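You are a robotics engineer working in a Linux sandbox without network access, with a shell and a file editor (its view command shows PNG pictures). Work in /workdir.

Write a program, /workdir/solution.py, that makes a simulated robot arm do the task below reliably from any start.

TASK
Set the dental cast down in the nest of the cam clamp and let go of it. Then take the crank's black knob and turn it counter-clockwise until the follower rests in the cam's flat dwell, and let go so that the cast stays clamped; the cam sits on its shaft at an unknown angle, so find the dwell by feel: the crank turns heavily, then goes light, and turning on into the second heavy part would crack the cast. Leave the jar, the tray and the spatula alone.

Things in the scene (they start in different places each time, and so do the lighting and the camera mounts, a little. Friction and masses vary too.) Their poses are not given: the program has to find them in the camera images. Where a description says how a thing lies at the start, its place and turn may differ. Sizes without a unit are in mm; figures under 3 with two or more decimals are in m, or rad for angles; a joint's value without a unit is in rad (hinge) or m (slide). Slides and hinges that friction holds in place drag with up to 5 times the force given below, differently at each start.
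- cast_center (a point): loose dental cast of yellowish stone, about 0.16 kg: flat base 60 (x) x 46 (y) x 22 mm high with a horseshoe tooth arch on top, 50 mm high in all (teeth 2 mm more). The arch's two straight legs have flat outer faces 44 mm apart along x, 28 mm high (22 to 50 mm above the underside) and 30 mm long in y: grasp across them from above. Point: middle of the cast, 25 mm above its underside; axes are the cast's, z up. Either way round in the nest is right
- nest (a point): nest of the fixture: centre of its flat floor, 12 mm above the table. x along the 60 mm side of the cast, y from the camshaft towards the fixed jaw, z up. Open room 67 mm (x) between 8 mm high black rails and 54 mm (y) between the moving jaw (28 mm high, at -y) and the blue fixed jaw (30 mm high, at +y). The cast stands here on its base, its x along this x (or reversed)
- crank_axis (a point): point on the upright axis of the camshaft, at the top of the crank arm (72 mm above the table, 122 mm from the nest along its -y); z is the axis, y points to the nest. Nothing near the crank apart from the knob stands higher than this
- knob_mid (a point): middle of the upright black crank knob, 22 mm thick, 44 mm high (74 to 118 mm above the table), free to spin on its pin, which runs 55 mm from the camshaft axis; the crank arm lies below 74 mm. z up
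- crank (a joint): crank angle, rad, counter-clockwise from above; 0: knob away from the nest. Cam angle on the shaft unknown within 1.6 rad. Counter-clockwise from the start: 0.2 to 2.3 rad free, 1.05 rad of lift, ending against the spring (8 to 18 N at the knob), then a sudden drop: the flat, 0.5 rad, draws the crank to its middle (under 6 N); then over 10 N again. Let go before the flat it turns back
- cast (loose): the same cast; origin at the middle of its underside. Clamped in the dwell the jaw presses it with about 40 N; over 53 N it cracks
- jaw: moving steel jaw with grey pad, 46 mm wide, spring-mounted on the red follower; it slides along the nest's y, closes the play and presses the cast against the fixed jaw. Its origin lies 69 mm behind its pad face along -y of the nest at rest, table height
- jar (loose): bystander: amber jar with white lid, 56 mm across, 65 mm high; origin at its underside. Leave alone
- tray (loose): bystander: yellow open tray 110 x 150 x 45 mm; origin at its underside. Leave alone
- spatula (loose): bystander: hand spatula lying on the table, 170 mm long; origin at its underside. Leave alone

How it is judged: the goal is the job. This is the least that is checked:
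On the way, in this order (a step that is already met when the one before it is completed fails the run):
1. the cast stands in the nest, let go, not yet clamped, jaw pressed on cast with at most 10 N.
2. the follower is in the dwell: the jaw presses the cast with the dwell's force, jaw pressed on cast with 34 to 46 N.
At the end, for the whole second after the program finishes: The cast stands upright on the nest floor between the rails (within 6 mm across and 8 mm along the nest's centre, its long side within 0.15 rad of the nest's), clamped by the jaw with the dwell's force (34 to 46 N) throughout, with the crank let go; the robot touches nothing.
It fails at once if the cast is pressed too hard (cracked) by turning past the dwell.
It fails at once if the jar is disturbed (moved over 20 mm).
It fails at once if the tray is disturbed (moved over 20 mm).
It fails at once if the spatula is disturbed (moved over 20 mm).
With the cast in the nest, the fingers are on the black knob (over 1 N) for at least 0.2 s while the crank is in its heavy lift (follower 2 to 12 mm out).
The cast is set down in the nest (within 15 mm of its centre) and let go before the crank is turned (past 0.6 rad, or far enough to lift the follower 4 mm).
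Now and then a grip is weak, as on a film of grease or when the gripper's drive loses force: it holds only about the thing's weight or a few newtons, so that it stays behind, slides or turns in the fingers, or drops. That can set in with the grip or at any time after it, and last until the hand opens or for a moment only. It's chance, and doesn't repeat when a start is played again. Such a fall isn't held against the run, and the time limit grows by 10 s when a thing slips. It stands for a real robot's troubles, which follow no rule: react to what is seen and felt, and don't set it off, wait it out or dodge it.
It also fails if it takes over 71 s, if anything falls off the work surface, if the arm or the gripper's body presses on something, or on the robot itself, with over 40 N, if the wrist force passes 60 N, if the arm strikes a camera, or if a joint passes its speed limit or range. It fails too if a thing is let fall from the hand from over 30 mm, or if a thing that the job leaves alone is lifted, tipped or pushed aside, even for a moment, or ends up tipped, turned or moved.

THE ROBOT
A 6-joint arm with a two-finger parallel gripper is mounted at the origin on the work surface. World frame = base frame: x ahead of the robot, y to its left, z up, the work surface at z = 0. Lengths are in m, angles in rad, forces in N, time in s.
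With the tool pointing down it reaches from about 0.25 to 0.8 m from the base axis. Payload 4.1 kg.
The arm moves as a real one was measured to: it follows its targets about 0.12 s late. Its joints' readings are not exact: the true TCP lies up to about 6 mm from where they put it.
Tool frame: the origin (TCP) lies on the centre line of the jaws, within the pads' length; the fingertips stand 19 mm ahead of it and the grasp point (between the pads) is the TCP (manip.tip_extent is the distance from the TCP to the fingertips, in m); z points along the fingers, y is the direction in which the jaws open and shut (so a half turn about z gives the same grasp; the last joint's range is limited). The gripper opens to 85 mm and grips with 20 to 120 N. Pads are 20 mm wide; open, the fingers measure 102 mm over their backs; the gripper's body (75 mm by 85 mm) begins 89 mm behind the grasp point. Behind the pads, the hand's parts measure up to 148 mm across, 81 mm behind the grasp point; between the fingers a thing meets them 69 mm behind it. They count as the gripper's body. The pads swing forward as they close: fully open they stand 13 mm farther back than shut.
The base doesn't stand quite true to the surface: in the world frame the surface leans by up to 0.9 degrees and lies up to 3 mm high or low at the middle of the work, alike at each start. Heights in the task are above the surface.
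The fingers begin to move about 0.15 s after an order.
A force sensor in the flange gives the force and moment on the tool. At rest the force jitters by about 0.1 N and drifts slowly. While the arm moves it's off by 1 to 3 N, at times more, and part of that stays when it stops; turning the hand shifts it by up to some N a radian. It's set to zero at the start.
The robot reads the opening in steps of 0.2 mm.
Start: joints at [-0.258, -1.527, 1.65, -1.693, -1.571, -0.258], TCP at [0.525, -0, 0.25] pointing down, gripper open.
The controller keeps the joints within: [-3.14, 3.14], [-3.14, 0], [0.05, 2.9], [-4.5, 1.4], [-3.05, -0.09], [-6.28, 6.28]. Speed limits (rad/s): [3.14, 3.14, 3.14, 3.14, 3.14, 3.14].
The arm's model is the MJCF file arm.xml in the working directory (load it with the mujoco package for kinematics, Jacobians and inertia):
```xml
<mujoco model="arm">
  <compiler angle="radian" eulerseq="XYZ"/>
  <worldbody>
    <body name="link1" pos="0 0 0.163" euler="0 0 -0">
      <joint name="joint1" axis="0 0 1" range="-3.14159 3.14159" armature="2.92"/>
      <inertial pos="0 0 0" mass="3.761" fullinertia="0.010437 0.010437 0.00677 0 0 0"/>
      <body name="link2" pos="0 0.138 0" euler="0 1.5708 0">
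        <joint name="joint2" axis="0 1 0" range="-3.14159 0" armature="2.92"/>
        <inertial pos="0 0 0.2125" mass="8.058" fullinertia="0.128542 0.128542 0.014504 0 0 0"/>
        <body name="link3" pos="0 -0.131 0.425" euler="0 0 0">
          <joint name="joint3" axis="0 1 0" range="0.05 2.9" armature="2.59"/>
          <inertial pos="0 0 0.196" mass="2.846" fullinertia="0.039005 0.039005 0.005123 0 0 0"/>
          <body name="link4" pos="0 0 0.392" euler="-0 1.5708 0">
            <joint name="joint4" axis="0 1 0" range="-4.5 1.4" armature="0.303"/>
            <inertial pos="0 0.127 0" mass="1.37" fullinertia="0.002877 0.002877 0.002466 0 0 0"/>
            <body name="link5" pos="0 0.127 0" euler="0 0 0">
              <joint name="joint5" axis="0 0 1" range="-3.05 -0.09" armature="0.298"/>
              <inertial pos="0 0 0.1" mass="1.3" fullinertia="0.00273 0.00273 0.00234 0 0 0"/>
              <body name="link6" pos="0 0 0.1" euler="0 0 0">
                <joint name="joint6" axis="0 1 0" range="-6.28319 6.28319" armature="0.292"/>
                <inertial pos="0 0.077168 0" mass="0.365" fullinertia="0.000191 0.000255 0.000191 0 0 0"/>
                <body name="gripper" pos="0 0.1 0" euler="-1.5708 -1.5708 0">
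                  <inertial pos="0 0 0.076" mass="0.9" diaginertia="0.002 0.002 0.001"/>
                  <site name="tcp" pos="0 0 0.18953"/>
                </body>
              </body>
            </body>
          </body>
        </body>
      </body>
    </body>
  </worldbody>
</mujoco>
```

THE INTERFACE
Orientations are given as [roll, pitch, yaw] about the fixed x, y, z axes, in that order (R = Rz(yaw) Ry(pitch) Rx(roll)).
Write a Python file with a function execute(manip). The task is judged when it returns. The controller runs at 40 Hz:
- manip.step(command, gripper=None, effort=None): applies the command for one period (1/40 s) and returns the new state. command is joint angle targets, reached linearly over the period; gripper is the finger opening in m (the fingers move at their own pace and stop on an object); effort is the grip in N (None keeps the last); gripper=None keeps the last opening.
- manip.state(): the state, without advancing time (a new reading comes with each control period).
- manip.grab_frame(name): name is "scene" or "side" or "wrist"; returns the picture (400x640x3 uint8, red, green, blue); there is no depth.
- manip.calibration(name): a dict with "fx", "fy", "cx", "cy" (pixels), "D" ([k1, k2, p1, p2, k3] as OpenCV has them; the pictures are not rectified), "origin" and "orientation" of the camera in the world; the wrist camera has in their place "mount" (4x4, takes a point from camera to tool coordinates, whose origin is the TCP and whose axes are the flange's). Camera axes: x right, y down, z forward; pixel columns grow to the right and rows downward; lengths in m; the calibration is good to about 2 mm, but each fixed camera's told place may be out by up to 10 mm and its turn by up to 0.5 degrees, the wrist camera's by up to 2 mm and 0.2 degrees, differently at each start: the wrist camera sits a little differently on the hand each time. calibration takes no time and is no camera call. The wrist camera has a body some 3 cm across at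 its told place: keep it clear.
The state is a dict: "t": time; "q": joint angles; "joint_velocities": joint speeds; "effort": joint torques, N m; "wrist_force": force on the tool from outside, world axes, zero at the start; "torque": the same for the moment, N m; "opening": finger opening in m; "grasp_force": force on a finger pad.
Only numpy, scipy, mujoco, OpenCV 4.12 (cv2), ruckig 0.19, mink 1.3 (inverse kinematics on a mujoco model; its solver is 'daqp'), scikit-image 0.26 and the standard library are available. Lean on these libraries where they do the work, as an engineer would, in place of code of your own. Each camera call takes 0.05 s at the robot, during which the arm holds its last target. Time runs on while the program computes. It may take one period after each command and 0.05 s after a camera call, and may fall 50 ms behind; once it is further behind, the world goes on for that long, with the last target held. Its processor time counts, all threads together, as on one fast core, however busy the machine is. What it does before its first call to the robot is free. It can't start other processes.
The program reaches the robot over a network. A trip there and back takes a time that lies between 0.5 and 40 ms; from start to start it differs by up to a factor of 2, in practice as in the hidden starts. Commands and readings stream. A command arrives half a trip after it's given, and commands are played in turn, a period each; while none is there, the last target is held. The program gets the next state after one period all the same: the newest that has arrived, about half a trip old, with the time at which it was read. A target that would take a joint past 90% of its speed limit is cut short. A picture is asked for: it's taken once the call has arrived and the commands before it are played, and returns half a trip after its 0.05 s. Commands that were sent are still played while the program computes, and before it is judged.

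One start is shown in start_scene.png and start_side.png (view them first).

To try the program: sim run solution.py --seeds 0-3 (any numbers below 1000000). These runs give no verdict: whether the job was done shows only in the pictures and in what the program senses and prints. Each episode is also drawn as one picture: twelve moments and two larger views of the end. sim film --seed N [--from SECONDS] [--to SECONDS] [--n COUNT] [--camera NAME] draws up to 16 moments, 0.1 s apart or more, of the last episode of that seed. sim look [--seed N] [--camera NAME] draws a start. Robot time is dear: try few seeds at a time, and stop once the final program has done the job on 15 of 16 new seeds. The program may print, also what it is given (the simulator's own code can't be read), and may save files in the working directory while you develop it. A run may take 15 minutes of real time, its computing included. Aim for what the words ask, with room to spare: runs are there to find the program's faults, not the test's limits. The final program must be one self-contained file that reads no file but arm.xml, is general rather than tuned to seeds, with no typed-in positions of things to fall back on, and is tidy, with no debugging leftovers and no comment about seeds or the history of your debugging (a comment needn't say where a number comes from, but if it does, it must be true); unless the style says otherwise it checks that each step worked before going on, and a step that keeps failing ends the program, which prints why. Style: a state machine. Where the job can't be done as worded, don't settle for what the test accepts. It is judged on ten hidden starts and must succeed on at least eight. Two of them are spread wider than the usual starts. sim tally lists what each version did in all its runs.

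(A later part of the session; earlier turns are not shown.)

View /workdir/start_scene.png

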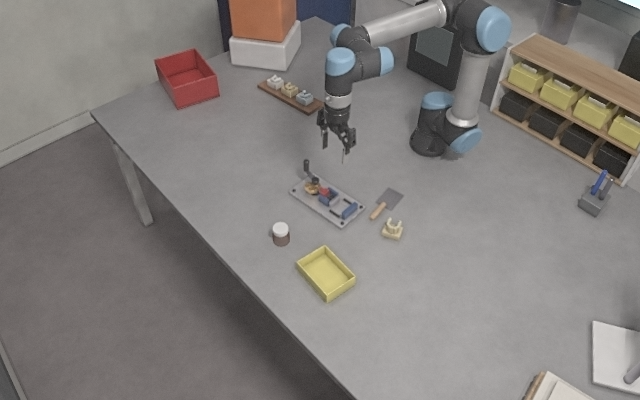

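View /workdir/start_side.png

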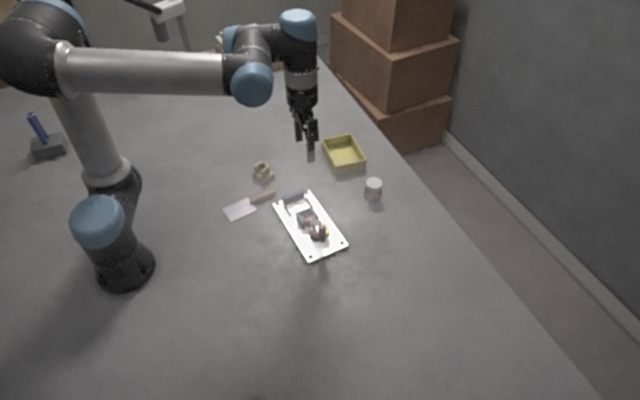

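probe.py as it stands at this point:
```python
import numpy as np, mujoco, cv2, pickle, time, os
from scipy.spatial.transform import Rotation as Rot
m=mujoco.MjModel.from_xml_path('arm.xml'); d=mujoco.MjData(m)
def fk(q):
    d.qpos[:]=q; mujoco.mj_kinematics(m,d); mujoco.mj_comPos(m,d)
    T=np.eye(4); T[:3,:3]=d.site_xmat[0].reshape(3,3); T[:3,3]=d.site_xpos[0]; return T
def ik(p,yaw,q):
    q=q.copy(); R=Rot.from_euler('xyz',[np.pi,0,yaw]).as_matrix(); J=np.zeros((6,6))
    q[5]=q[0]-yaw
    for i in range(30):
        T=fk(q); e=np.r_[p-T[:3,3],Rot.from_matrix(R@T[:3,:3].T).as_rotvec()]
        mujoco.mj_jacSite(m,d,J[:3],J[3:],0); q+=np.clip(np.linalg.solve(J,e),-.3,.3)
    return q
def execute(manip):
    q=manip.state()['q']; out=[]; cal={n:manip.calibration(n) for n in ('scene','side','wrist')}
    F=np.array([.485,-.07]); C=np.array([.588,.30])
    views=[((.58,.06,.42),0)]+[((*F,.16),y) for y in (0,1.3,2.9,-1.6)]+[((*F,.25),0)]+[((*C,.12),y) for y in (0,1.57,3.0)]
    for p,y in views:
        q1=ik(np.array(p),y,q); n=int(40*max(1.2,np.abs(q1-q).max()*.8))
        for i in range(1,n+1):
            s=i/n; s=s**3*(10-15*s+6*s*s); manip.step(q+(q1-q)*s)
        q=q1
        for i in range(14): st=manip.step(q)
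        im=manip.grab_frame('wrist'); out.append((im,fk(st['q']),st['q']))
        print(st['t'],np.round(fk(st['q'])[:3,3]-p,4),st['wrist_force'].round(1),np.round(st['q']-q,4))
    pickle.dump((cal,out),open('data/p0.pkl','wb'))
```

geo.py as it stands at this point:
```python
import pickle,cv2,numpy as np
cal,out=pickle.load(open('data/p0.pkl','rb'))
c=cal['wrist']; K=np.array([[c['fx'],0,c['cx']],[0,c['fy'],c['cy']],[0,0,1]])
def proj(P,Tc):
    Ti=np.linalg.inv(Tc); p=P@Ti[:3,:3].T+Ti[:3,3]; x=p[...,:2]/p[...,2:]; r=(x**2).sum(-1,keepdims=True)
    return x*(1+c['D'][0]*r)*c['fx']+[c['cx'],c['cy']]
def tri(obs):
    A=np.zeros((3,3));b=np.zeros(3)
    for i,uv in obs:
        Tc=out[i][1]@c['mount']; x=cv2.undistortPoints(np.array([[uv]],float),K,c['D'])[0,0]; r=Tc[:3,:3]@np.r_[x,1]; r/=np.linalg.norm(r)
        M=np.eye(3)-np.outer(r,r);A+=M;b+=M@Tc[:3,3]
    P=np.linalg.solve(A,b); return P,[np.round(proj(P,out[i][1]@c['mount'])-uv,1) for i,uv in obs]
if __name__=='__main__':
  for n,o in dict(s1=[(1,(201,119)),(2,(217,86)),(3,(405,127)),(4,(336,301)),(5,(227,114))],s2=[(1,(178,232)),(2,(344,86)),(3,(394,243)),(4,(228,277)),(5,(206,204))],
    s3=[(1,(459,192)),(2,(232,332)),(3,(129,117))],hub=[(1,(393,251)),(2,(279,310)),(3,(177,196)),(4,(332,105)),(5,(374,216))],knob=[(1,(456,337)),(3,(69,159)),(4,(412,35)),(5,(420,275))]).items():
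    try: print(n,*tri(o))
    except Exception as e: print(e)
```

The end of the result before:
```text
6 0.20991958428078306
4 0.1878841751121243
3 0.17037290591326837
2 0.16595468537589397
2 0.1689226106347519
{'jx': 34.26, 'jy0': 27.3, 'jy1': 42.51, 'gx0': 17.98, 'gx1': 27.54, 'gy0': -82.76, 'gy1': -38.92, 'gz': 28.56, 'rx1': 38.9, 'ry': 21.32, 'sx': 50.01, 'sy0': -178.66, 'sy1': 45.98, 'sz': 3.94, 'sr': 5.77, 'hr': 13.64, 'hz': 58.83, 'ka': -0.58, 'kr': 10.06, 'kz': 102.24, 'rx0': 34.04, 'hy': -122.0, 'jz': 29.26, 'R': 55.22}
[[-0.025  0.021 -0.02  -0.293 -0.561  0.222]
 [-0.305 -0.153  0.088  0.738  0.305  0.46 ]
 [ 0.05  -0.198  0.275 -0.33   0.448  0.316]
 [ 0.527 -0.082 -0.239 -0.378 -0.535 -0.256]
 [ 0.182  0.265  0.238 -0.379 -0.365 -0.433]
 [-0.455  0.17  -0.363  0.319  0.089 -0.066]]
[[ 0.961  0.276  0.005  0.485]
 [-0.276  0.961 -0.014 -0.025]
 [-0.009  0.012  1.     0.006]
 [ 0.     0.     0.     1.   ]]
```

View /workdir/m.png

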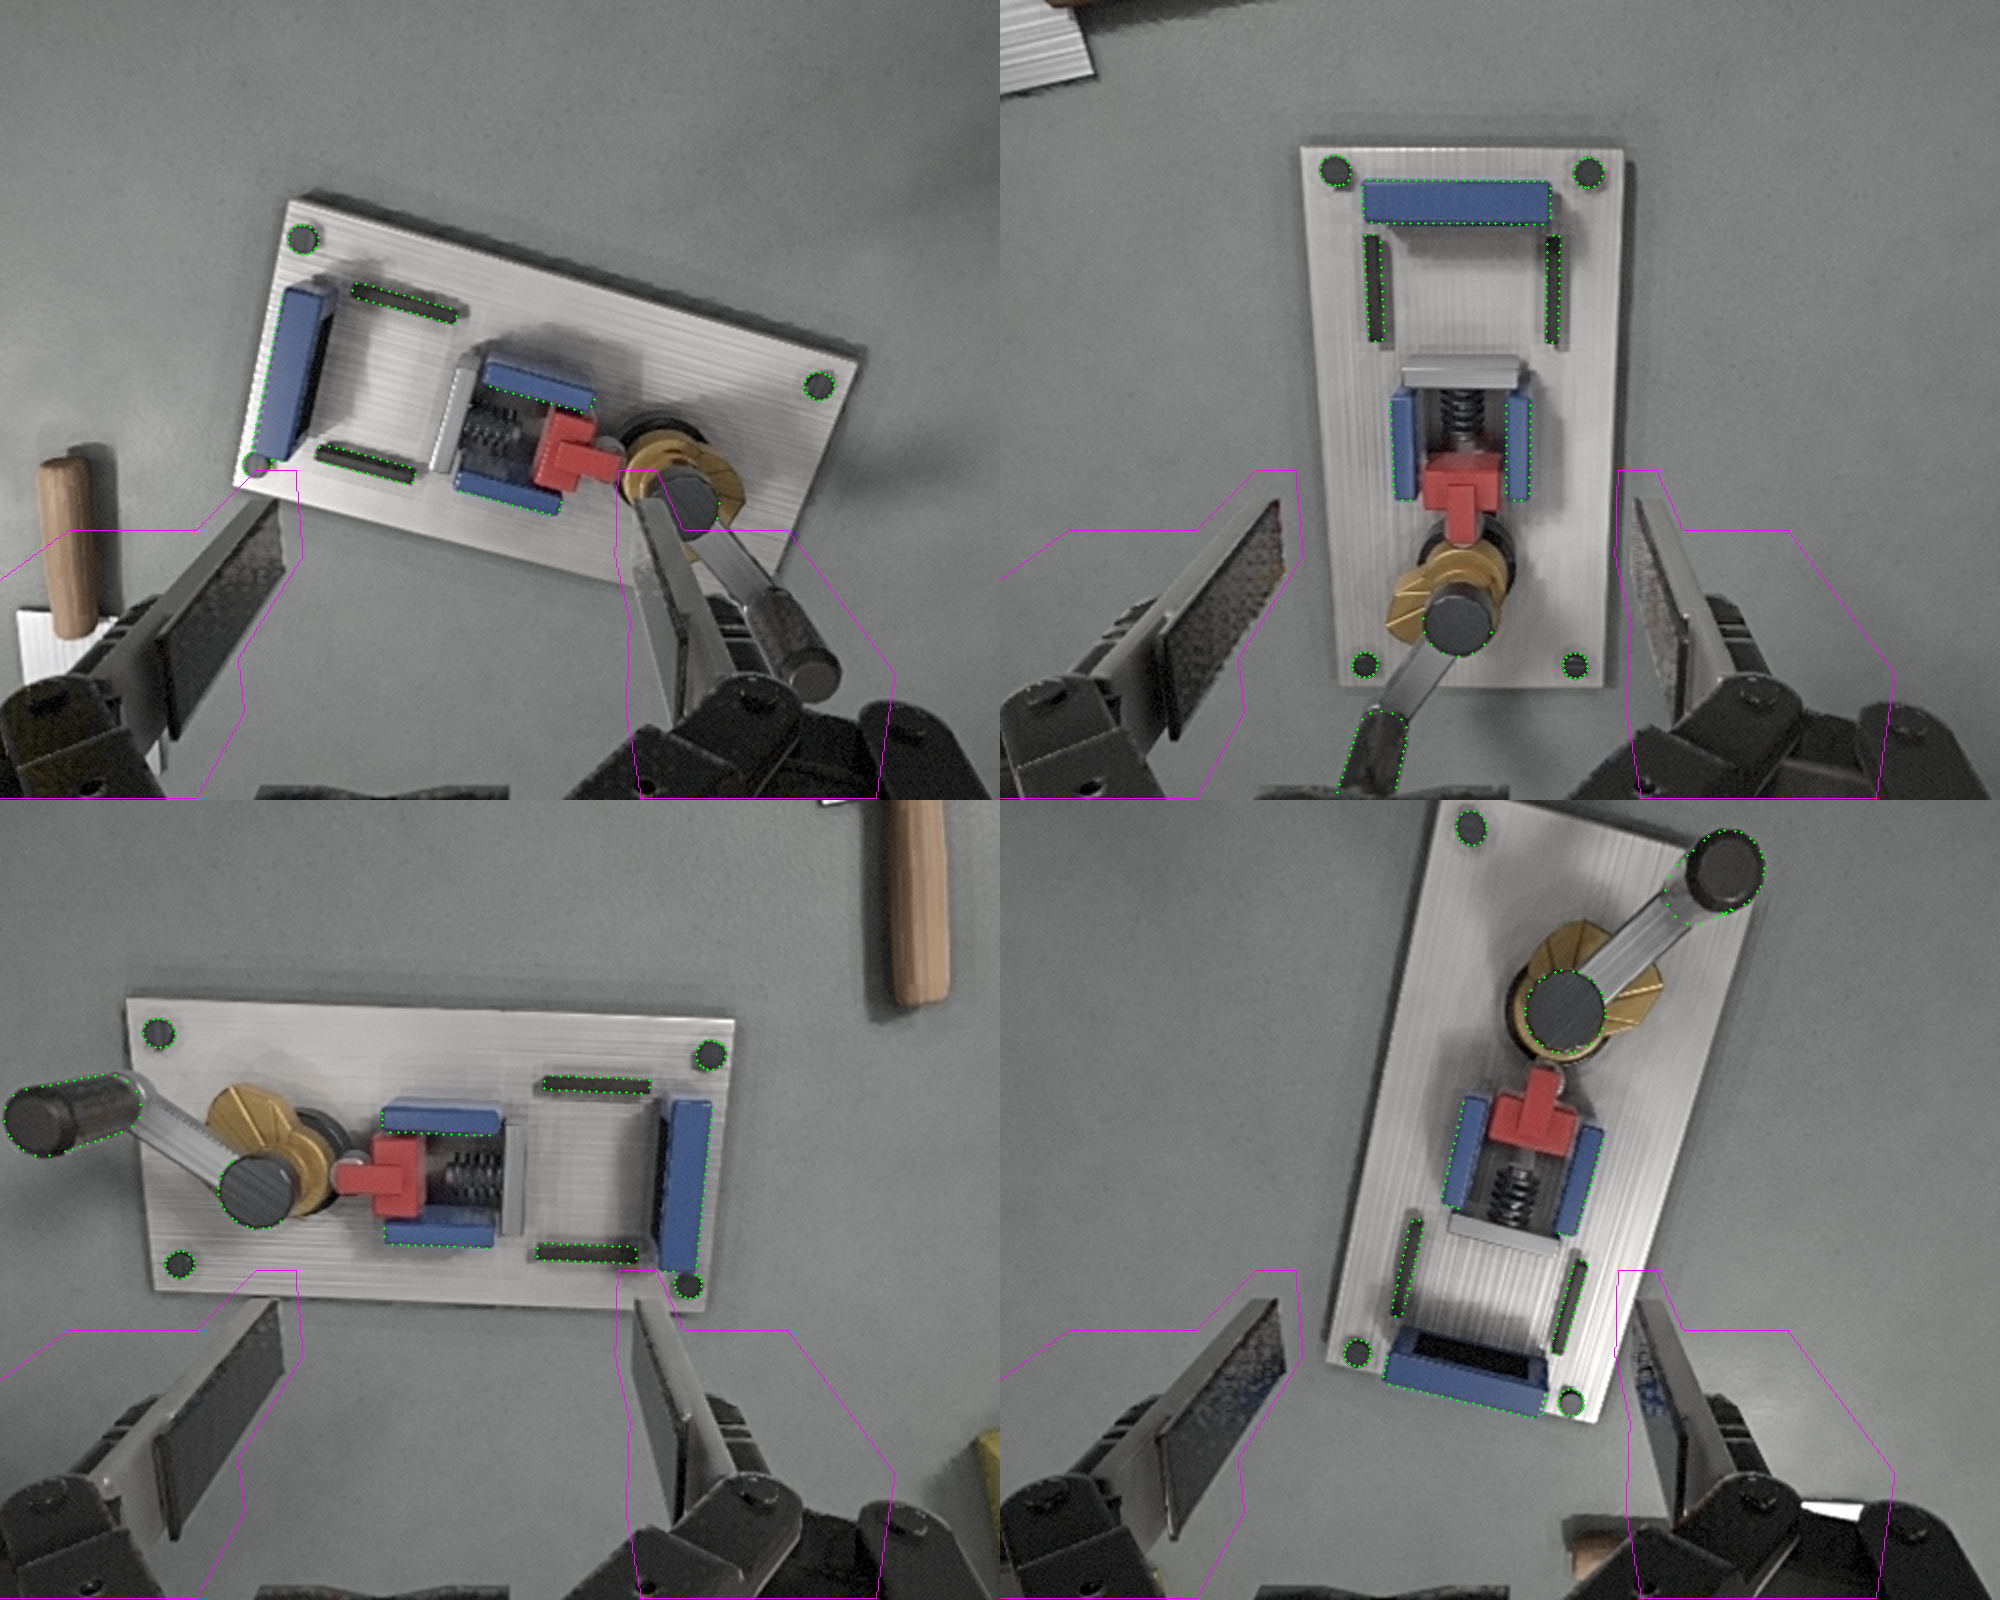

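```bash
cd /workdir; cat > models.txt <<'E'
# Fixture, in the nest's frame: fixed jaw, follower guides, rails, screws and crank hub.
FIXTURE = [box(-34, 34, 27.2, 42.3, 0, 29.5, "blue", True), cylinder(0, -122, 13.6, 51, 59, "dark", True)]
for side in (-1, 1):
    FIXTURE += [box(side * 18, side * 27.5, -82.5, -39, 0, 28.5, "blue", True),
                box(side * 34, side * 38.8, -21.2, 21.2, 0, 8, "dark"),
                cylinder(side * 50, 46, 5.8, 0, 4, "dark"),
                cylinder(side * 50, -178, 5.8, 0, 4, "dark")]
FIXED_JAW_Y, FOLLOWER_Y, JAW_HEIGHT = 35 * MM, -82 * MM, 30 * MM
NEST_FLOOR = 12 * MM  # above the table

# Knob, in the crank's frame: origin on the shaft at the level of the nest floor, x along the arm.
SHAFT = np.array([0, -122, 0]) * MM
CRANK_RADIUS = 55 * MM
KNOB = [cylinder(55, 0, 10.3, 64, 103, "dark")]
KNOB_WIDTH = 22 * MM

# Cast, origin at the middle of its underside: base, the two legs and the front of the arch.
CAST = [box(-29.7, 29.7, -22.7, 22.7, 0, 21.5, "warm"),
        box(-22, -12, -20, 10, 22, 49.5, "warm"),
        box(12, 22, -20, 10, 22, 49.5, "warm"),
        prism([(-21, 10), (21, 10), (9, 20.5), (-9, 20.5)], 22, 49.5, "warm")]
CAST_WIDTH = 44 * MM  # across the legs


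def hand_model(opening):
    """Solids, in the tool frame, that cover the fingers in the wrist picture."""
    half = opening / MM / 2
    tip = 20 - 12 * (opening / 0.085) ** 2
    return [part for s in (-1, 1) for part in (
        box(-12, 12, s * (half - 1), s * (half + 9), -50, tip, None),
        box(-20, 20, s * (half - 4), s * (half + 30), -90, -52, None))]
E
cat > rest.txt <<'E'


def find_fixture(view):
    """The nest's pose, starting from the red follower and the blue fixed jaw; None if unseen."""
    height = NEST_FLOOR + JAW_HEIGHT
    followers = [p for p, area, _ in view.blobs(view.coloured(340, 15, 0.3), height) if 2e-4 < area < 20e-4]
    jaws = [p for p, area, _ in view.blobs(view.coloured(200, 245, 0.25), height) if 5e-4 < area < 30e-4]
    fits = []
    for follower in followers:
        for jaw in jaws:
            along = jaw - follower
            if abs(np.linalg.norm(along) - (FIXED_JAW_Y - FOLLOWER_Y)) < 20 * MM:
                yaw = np.arctan2(along[1], along[0])
                origin = jaw - FIXED_JAW_Y * heading(yaw) - [0, 0, JAW_HEIGHT]
                fits.append(view.fit(FIXTURE, pose(origin, yaw - np.pi / 2),
                                     [0.01, 0.01, 0.006, 0.01, 0.01, 0.1], (7, 5, 3, 2)))
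    best = max(fits, key=lambda fit: fit.support, default=None)
    return best.pose if best and best.support > 0.5 else None


def find_crank(view, nest):
    """The direction of the crank arm as a world yaw, from where the knob is; None if unseen."""
    def crank(angle):
        return nest @ pose(SHAFT, angle - yaw_of(nest))

    def edge_strength(angle):
        points, normals, _ = view.outline(KNOB, crank(angle))
        if len(points) < 12:
            return 0.0
        pixels = view.project(apply(crank(angle), points))
        inside, outside = (cv2.remap(view.shades["dark"], (pixels + d * normals).astype(np.float32)[None],
                                     None, cv2.INTER_LINEAR, borderMode=cv2.BORDER_REPLICATE) for d in (-2.5, 2.5))
        return np.clip(inside - outside, -6, 6).mean()

    angle = max(np.arange(-np.pi, np.pi, 0.05), key=edge_strength)
    fit = view.fit(KNOB, crank(angle), [0.001, 0.0001, 0.002, 0.001, 0.001, 0.1], (4, 3, 2))
    return yaw_of(fit.pose) if fit.support > 0.45 else None


def find_cast(view, height):
    """The pose of the upright cast, its underside at about the given height; None if unseen."""
    stone = view.coloured(33, 75, 0.11) & (view.saturation < 0.42) & ~view.hand
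    stone = cv2.morphologyEx(stone.astype(np.uint8), cv2.MORPH_OPEN, np.ones((3, 3), np.uint8))
    stone = cv2.morphologyEx(stone, cv2.MORPH_CLOSE, np.ones((3, 3), np.uint8))
    middle = np.array([0, 0, 25 * MM])
    best, best_score = None, 0.45
    for point, area, blob in view.blobs(stone, height + middle[2]):
        if not 15e-4 < area < 70e-4:
            continue

        def overlap(T):
            model = view.silhouette(CAST, T) & ~view.hand
            return np.count_nonzero(model & blob) / np.count_nonzero(model | blob)

        yaw = max(np.arange(0, 2 * np.pi, np.pi / 12), key=lambda a: overlap(pose(point - middle, a)))
        for turn in (0, np.pi):
            fit = view.fit(CAST, pose(point - middle, yaw + turn),
                           [0.01, 0.01, 0.005, 0.015, 0.015, 0.3], (7, 4, 3, 2))
            score = fit.support * overlap(fit.pose)
            if score > best_score:
                best, best_score = fit.pose, score
    return best


# --------------------------------------------------------------------- arm

class Arm:
    """Cartesian motion with the tool pointing down, and the robot's senses."""

    def __init__(self, manip):
        self.model = mujoco.MjModel.from_xml_path("arm.xml")
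        self.commanded = mink.Configuration(self.model)
        self.measured = mink.Configuration(self.model)
        self.task = mink.FrameTask("tcp", "site", position_cost=1.0, orientation_cost=1.0)
        self.limits = [mink.ConfigurationLimit(self.model)]
        self.manip = manip
        self.calibration = manip.calibration("wrist")
        self.state = manip.state()
        self.commanded.update(self.state["q"])
        self.target = np.append(self.tool()[:3, 3], yaw_of(self.tool()))  # x, y, z, yaw
        self.resting_forces = [(self.target[3], self.state["wrist_force"])]

    def tool(self):
        self.measured.update(self.state["q"])
        return self.measured.get_transform_frame_to_world("tcp", "site").as_matrix()

    def step(self, target=None, **gripper):
        """One control period, towards target (x, y, z, yaw)."""
        if target is not None:
            self.target = np.array(target)
            self.task.set_target(mink.SE3.from_matrix(tool_pose(target[:3], target[3])))
            for _ in range(2):
                velocity = mink.solve_ik(self.commanded, [self.task], DT, "daqp", damping=1e-6, limits=self.limits)
                self.commanded.integrate_inplace(velocity, DT)
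        self.state = self.manip.step(self.commanded.q, **gripper)

    def wait(self, seconds):
        for _ in range(round(seconds / DT)):
            self.step()

    def move(self, position, yaw=None, speed=0.35, until=None):
        """Straight move. Ends early, returning False, as soon as until() holds."""
        plan, trajectory = ruckig.InputParameter(4), ruckig.Trajectory(4)
        plan.current_position = list(self.target)
        plan.target_position = [*position, self.target[3] if yaw is None else yaw]
        plan.max_velocity = [speed] * 3 + [1.8]
        plan.max_acceleration = [1.0] * 3 + [5.0]
        plan.max_jerk = [8.0] * 3 + [40.0]
        plan.synchronization = ruckig.Synchronization.Phase
        ruckig.Ruckig(4).calculate(plan, trajectory)
        for t in np.arange(DT, trajectory.duration + DT, DT):
            self.step(trajectory.at_time(min(t, trajectory.duration))[0])
            if until and until():
                return False
        return True

    def rise(self, height):
        if self.target[2] < height:
            self.move([*self.target[:2], height])

    def settle(self):
        for _ in range(round(1.0 / DT)):
            self.step()
            if (np.abs(self.state["q"] - self.commanded.q).max() < 5e-4
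                    and np.abs(self.state["joint_velocities"]).max() < 0.01):
                break

    def fingers(self, opening, effort=None):
        """Orders an opening and waits until the fingers have stopped."""
        self.step(gripper=opening, effort=effort)
        self.wait(0.25)
        recent = []
        for _ in range(round(2.0 / DT)):
            self.step()
            recent = recent[-4:] + [self.state["opening"]]
            if len(recent) == 5 and np.ptp(recent) < 0.3 * MM:
                break

    def holds(self, width):
        return abs(self.state["opening"] - width) < 4 * MM

    def look(self):
        """A picture taken at rest."""
        self.settle()
        self.resting_forces.append((self.target[3], self.state["wrist_force"]))
        return View(self.manip.grab_frame("wrist"), self.calibration, self.tool(), self.state["opening"])

    def tare(self):
        """Zeroes force(), and estimates the part of the sensor's offset that turns with the hand."""
        turns = np.exp(1j * np.array([yaw for yaw, _ in self.resting_forces]))
        forces = np.array([f[0] + 1j * f[1] for _, f in self.resting_forces])
        turns -= turns.mean()
        self.turning_offset = np.vdot(turns, forces) / (np.vdot(turns, turns).real + 0.01)
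        self.zero, readings = np.zeros(3), []
        for _ in range(4):
            self.step()
            readings.append(self.force())
        self.zero = np.mean(readings, axis=0)

    def force(self):
        """Force on the tool from outside, in world axes."""
        offset = self.turning_offset * np.exp(1j * yaw_of(self.tool()))
        return self.state["wrist_force"] - [offset.real, offset.imag, 0] - self.zero

    def touch_down(self, position, speed, limit):
        """Moves to position unless the force passes limit first. True if it did."""
        if self.move(position, speed=speed, until=lambda: np.linalg.norm(self.force()) > limit):
            for _ in range(6):
                self.step()
                if np.linalg.norm(self.force()) > limit:
                    break
            else:
                return False
        self.step([*self.tool()[:3, 3], self.target[3]])
        return True


# --------------------------------------------------------------------- job

# Offsets of the survey poses from the start pose.
SURVEY_OFFSETS = [(0.05, 0.05, 0.17), (0.13, 0.2, 0.13), (0.13, -0.15, 0.13), (-0.1, 0.2, 0.17), (-0.1, -0.15, 0.17)]

# Heights of the TCP above the nest floor, unless said otherwise.
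CLEAR_HEIGHT = 0.15     # the fingertips pass over the knob
CAST_GRIP_HEIGHT = 0.046  # above the cast's underside
KNOB_GRIP_HEIGHT = 0.092

CAST_GRIP, KNOB_GRIP = 40.0, 50.0  # N
CRANK_SPEED = 0.4       # rad/s
HEAVY = 5.5             # N at the knob
FLAT = 0.5              # rad
LONGEST_TURN = 3.9      # rad


class Failure(Exception):
    """The job cannot be finished."""


class Job:
    """The state machine. Each state is a method that returns the next state."""

    def __init__(self, manip):
        self.arm = Arm(manip)
        self.start = self.arm.target.copy()
        self.nest = None      # pose
        self.cast = None      # pose
        self.held = None      # pose of the cast in the tool frame
        self.crank = None     # world yaw of the crank arm
        self.heavy_at = None  # furthest crank yaw at which the lift was felt
        self.setbacks = Counter()

    def run(self):
        state = self.survey
        try:
            while state:
                self.say(state.__name__)
                state = state()
            self.say("done: the cast is clamped and the crank rests in the dwell")
        except Failure as failure:
            self.say(f"giving up: {failure}")

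    def say(self, text):
        print(f"{self.arm.state['t']:5.1f} s  {text}")

    def retry(self, reason, state):
        """Goes on with state, unless the same thing has gone wrong too often."""
        self.setbacks[reason] += 1
        if self.setbacks[reason] > 3:
            raise Failure(reason)
        self.say(f"  {reason}")
        return state

    @property
    def floor(self):
        return self.nest[2, 3]

    @property
    def nest_yaw(self):
        """Tool yaw for work at the nest: jaws along its x, camera towards the crank."""
        return nearest(yaw_of(self.nest) - np.pi / 2, self.start[3] - np.pi / 2)

    def view_fixture(self):
        """Looks at the whole fixture from above and refines its pose."""
        self.arm.rise(self.floor + CLEAR_HEIGHT)
        self.arm.move(apply(self.nest, [-0.01, -0.045, CLEAR_HEIGHT + 0.02]), self.nest_yaw)
        return self.arm.look()

    def survey(self):
        """Finds the fixture and the cast from high above."""
        self.cast = None
        for offset in SURVEY_OFFSETS:
            self.arm.move(self.start[:3] + offset, self.start[3])
            view = self.arm.look()
            if self.nest is None:
                self.nest = find_fixture(view)
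            if self.cast is None:
                self.cast = find_cast(view, 0.0)
            if self.nest is not None and self.cast is not None:
                return self.measure_fixture
        raise Failure("the fixture is not to be seen" if self.nest is None else "no upright cast is to be seen")

    def measure_fixture(self):
        view = self.view_fixture()
        fit = view.fit(FIXTURE, pose(self.nest[:3, 3], yaw_of(self.nest)), [0.005, 0.005, 0.006, 0.01, 0.01, 0.03])
        print(fit.support, fit.pose[:3, 3], fit.pose[:3, 2], yaw_of(fit.pose))
        if fit.support < 0.5:
            self.nest = None
            return self.retry("the fixture does not match from close by", self.survey)
        self.nest = fit.pose
        return self.measure_cast

    def measure_cast(self):
        arm = self.arm
        yaw = nearest(yaw_of(self.cast) + np.pi / 2, self.nest_yaw, np.pi)
        arm.rise(self.floor + CLEAR_HEIGHT)
        arm.move([*self.cast[:2, 3], self.floor + CLEAR_HEIGHT], yaw)
        cast = find_cast(arm.look(), self.floor - NEST_FLOOR)
        if cast is None:
            return self.retry("the cast does not match from close by", self.survey)
        self.cast = cast
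        print(cast[:3, 3], yaw_of(cast))
        return self.grip_cast

    def grip_cast(self):
        arm = self.arm
        yaw = nearest(yaw_of(self.cast) + np.pi / 2, arm.target[3], np.pi)
        grip = apply(self.cast, [0, -1.5 * MM, CAST_GRIP_HEIGHT])
        arm.step(gripper=CAST_WIDTH + 20 * MM)
        arm.move(grip + [0, 0, 0.04], yaw)
        fit = arm.look().fit(CAST, self.cast, [0.003, 0.003, 0.003, 0.01, 0.01, 0.05], (6, 3, 2))
        print(fit.support, fit.pose[:3, 3], yaw_of(fit.pose))
        if fit.support < 0.5:
            return self.retry("the cast is not under the hand", self.measure_cast)
        self.cast = fit.pose
        grip = apply(self.cast, [0, -1.5 * MM, CAST_GRIP_HEIGHT])
        arm.tare()
        if arm.touch_down(grip, 0.05, 8.0):
            return self.retry("the fingers met something beside the cast", self.measure_cast)
        arm.fingers(0.0, CAST_GRIP)
        if not arm.holds(CAST_WIDTH):
            arm.fingers(0.085)
            return self.retry("the fingers did not close on the cast's legs", self.measure_cast)
        self.held = np.linalg.inv(arm.tool()) @ self.cast
        return self.carry

    def see_held_cast(self):
        """Updates the cast's pose in the hand. False if it is not there."""
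        if not self.arm.holds(CAST_WIDTH):
            return False
        view = self.arm.look()
        fit = view.fit(CAST, view.tool @ self.held, [0.002, 0.004, 0.005, 0.05, 0.01, 0.03])
        self.held = np.linalg.inv(view.tool) @ fit.pose
        print('held', fit.support, self.held[:3, 3], tilt_of(fit.pose))
        return fit.support > 0.5

    def over_nest(self, height):
        """TCP position that puts the held cast's underside at height above the nest's centre."""
        return apply(self.nest, [0, 0, height]) - tool_pose([0, 0, 0], self.nest_yaw)[:3, :3] @ self.held[:3, 3]

    def carry(self):
        arm = self.arm

        def lost():
            return not arm.holds(CAST_WIDTH)

        above = self.over_nest(0.065)
        if not (arm.move([*arm.target[:2], above[2]], speed=0.2, until=lost)
                and arm.move(above, self.nest_yaw, speed=0.3, until=lost)
                and arm.move(self.over_nest(0.04), until=lost)
                and self.see_held_cast()):
            return self.retry("the cast slipped from the fingers", self.recover_cast)
        return self.set_down

    def recover_cast(self):
        self.arm.fingers(0.085)
        self.arm.rise(self.floor + CLEAR_HEIGHT)
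        return self.survey

    def set_down(self):
        arm = self.arm
        arm.move(self.over_nest(0.036))
        arm.settle()
        arm.tare()
        touched = arm.touch_down(self.over_nest(0.005), 0.03, 6.0) or arm.touch_down(self.over_nest(-0.006), 0.006, 4.0)
        height = apply(np.linalg.inv(self.nest), (arm.tool() @ self.held)[:3, 3])[2]
        print('touch', touched, height)
        if height > 5.5 * MM:
            arm.move(self.over_nest(0.04))
            return self.retry("the cast caught on the nest's edge", self.carry)
        arm.wait(0.15)
        self.cast = arm.tool() @ self.held
        arm.fingers(CAST_WIDTH + 20 * MM)
        return self.check_seat

    def check_seat(self):
        view = self.view_fixture()
        fit = view.fit(CAST, self.cast, [0.003, 0.003, 0.003, 0.05, 0.05, 0.05], (6, 3, 2))
        seat = np.linalg.inv(self.nest) @ fit.pose
        print('seat', fit.support, seat[:3, 3], tilt_of(seat), yaw_of(seat))
        if (fit.support < 0.5 or np.abs(seat[:3, 3]).max() > 5 * MM or tilt_of(seat) > 0.1
                or abs(nearest(yaw_of(seat), 0, np.pi)) > 0.12):
            return self.retry("the cast does not stand in the nest", self.measure_cast)
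        crank = find_crank(view, self.nest)
        if crank is None:
            raise Failure("the knob is not to be seen")
        self.crank = self.first_crank = nearest(crank, self.nest_yaw)
        print('crank', self.crank - self.nest_yaw)
        return self.grip_knob

    def on_circle(self, angle, height, radius=CRANK_RADIUS):
        """The point at height over the knob when the crank arm has the world yaw angle."""
        return apply(self.nest, SHAFT + radius * heading(angle - yaw_of(self.nest)) + [0, 0, height])

    def grip_knob(self):
        """Takes the knob with the pads square to its path, so that they push it without friction."""
        arm = self.arm
        arm.step(gripper=KNOB_WIDTH + 24 * MM)
        arm.move(self.on_circle(self.crank, CLEAR_HEIGHT - 0.01), self.crank)
        crank = find_crank(arm.look(), self.nest)
        if crank is not None:
            self.crank = nearest(crank, self.crank)
        print('crank', self.crank - self.nest_yaw, crank)
        arm.tare()
        if arm.touch_down(self.on_circle(self.crank, KNOB_GRIP_HEIGHT), 0.05, 8.0):
            return self.retry("the fingers met something above the knob", self.check_crank)
        arm.tare()
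        arm.fingers(0.0, KNOB_GRIP)
        if not arm.holds(KNOB_WIDTH):
            return self.retry("the fingers did not close on the knob", self.check_crank)
        return self.turn

    def turn(self):
        """Turns through the heavy lift until the crank goes light, and on to the flat's middle."""
        arm = self.arm
        angle, speed, radius, height = self.crank, 0.0, CRANK_RADIUS, KNOB_GRIP_HEIGHT
        recent, peak, goal = [], 0.0, None
        while goal is None or angle < goal:
            speed = min(CRANK_SPEED, speed + 1.5 * DT)
            angle += speed * DT
            arm.step([*self.on_circle(angle, height, radius), angle])
            reached = nearest(yaw_of(arm.tool()), angle)
            force = arm.force()
            outward, resistance = force @ heading(reached), -force @ heading(reached + np.pi / 2)
            radius += 0.3 * MM * DT * outward
            height += 0.1 * MM * DT * force[2]
            recent = recent[-2:] + [resistance]
            load = np.mean(recent)
            LOG.append((arm.state['t'], reached - self.nest_yaw, resistance, outward, force[2], radius, arm.state['opening'], arm.state['grasp_force']))
            if not arm.holds(KNOB_WIDTH):
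                return self.retry("the knob slipped from the fingers", self.check_crank)
            if load > 28 or reached > self.first_crank + LONGEST_TURN:
                return self.retry("the crank did not go light", self.check_crank)
            if goal is None:
                peak = max(peak, load)
                if load > HEAVY:
                    self.heavy_at = reached
                if peak > HEAVY + 1 and load < 0.4 * peak:
                    goal = reached + 0.4 * FLAT
        self.crank = angle
        arm.settle()
        print('end', arm.force(), angle - self.nest_yaw)
        return self.check_crank

    def check_crank(self):
        """Lets go. A crank that stays beyond where it was heavy is in the dwell; else it turns back."""
        arm = self.arm
        arm.fingers(0.06)
        arm.rise(self.floor + CLEAR_HEIGHT + 0.02)
        crank = find_crank(arm.look(), self.nest)
        if crank is None:
            raise Failure("the knob is not to be seen")
        self.crank = nearest(crank, arm.target[3] - 0.5)
        print('crank', self.crank - self.nest_yaw, self.heavy_at and self.heavy_at - self.nest_yaw)
        if self.heavy_at is not None and self.crank > self.heavy_at:
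            return None
        return self.retry("the crank is not in the dwell", self.grip_knob)


LOG = []


def execute(manip):
    Job(manip).run()
E
python - <<'E'
open('solution.py','w').write(open('vision.py').read().replace('#MODELS\n',open('models.txt').read())+open('rest.txt').read())
E
cat > mkdev.py <<'E'
# builds dev.py = solution.py + a recorder
s=open('solution.py').read().replace('def execute(manip):','def execute_(manip):')
s+='''

import pickle
class Rec:
    def __init__(s,m): s.m=m; s.states=[]; s.frames=[]; s.last=None
    def __getattr__(s,n): return getattr(s.m,n)
    def step(s,q,**k):
        s.last=s.m.step(q,**k); s.states.append((s.last,np.array(q))); return s.last
    def grab_frame(s,n):
        im=s.m.grab_frame(n); s.frames.append((im,s.last)); return im
def execute(manip):
    np.set_printoptions(precision=4,suppress=True)
    r=Rec(manip)
    try: execute_(r)
    finally:
        c=manip.calibration('wrist'); name='data/r%04d.pkl'%(int(c['mount'][0,3]*1e9)%10000)
        pickle.dump(dict(cal=c,states=r.states,frames=r.frames,log=globals().get('LOG')),open(name,'wb')); print(name)
'''
open('dev.py','w').write(s)
E
cat > t0.py <<'E'
from solution import *
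import pickle,time
np.set_printoptions(precision=4,suppress=True)
cal,out=pickle.load(open('data/p0.pkl','rb'))
for i,o in enumerate(out):
    t=time.time(); v=View(o[0],cal['wrist'],o[1],.085); t1=time.time(); n=find_fixture(v); t2=time.time(); c=find_cast(v,0); t3=time.time()
    k=find_crank(v,n) if n is not None else None
    print(i,None if n is None else (n[:3,3],yaw_of(n).round(3),n[:2,2]),None if c is None else (c[:3,3],yaw_of(c).round(3)),k,np.diff([t,t1,t2,t3,time.time()]))
E
python t0.py
```

```text
0 (array([ 0.4891, -0.0262,  0.0059]), np.float64(-0.277), array([-0.0001, -0.0037])) (array([ 0.5914,  0.3085, -0.0008]), np.float64(-0.331)) -2.4245696600405 [0.2572 0.0476 0.1327 0.0742]
1 (array([ 0.4872, -0.0269,  0.0068]), np.float64(-0.276), array([ 0.0025, -0.0077])) None None [0.1188 0.0523 0.0054 0.088 ]
2 (array([ 0.4879, -0.0258,  0.0069]), np.float64(-0.277), array([ 0.0032, -0.0062])) None -2.421474379799795 [0.0083 0.0466 0.0058 0.0829]
3 (array([ 0.487 , -0.0253,  0.0063]), np.float64(-0.28), array([ 0.0021, -0.003 ])) None -2.426599703579908 [0.0086 0.0473 0.0066 0.0809]
4 (array([ 0.4863, -0.0266,  0.0072]), np.float64(-0.279), array([ 0.0022, -0.004 ])) None -2.4235979357570807 [0.0085 0.0479 0.0068 0.0811]
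5 (array([ 0.4876, -0.0267,  0.0067]), np.float64(-0.277), array([ 0.0013, -0.0057])) None -2.4249397215019903 [0.0077 0.0462 0.0065 0.0751]
6 None (array([ 0.5926,  0.3071, -0.0017]), np.float64(-0.322)) None [0.0454 0.0093 0.0796 0.0001]
7 None (array([ 0.5932,  0.3081, -0.0018]), np.float64(-0.327)) None [0.008  0.0093 0.071  0.    ]
8 None (array([ 0.592 ,  0.3089, -0.0016]), np.float64(-0.323)) None [0.0303 0.0099 0.1394 0.    ]
```

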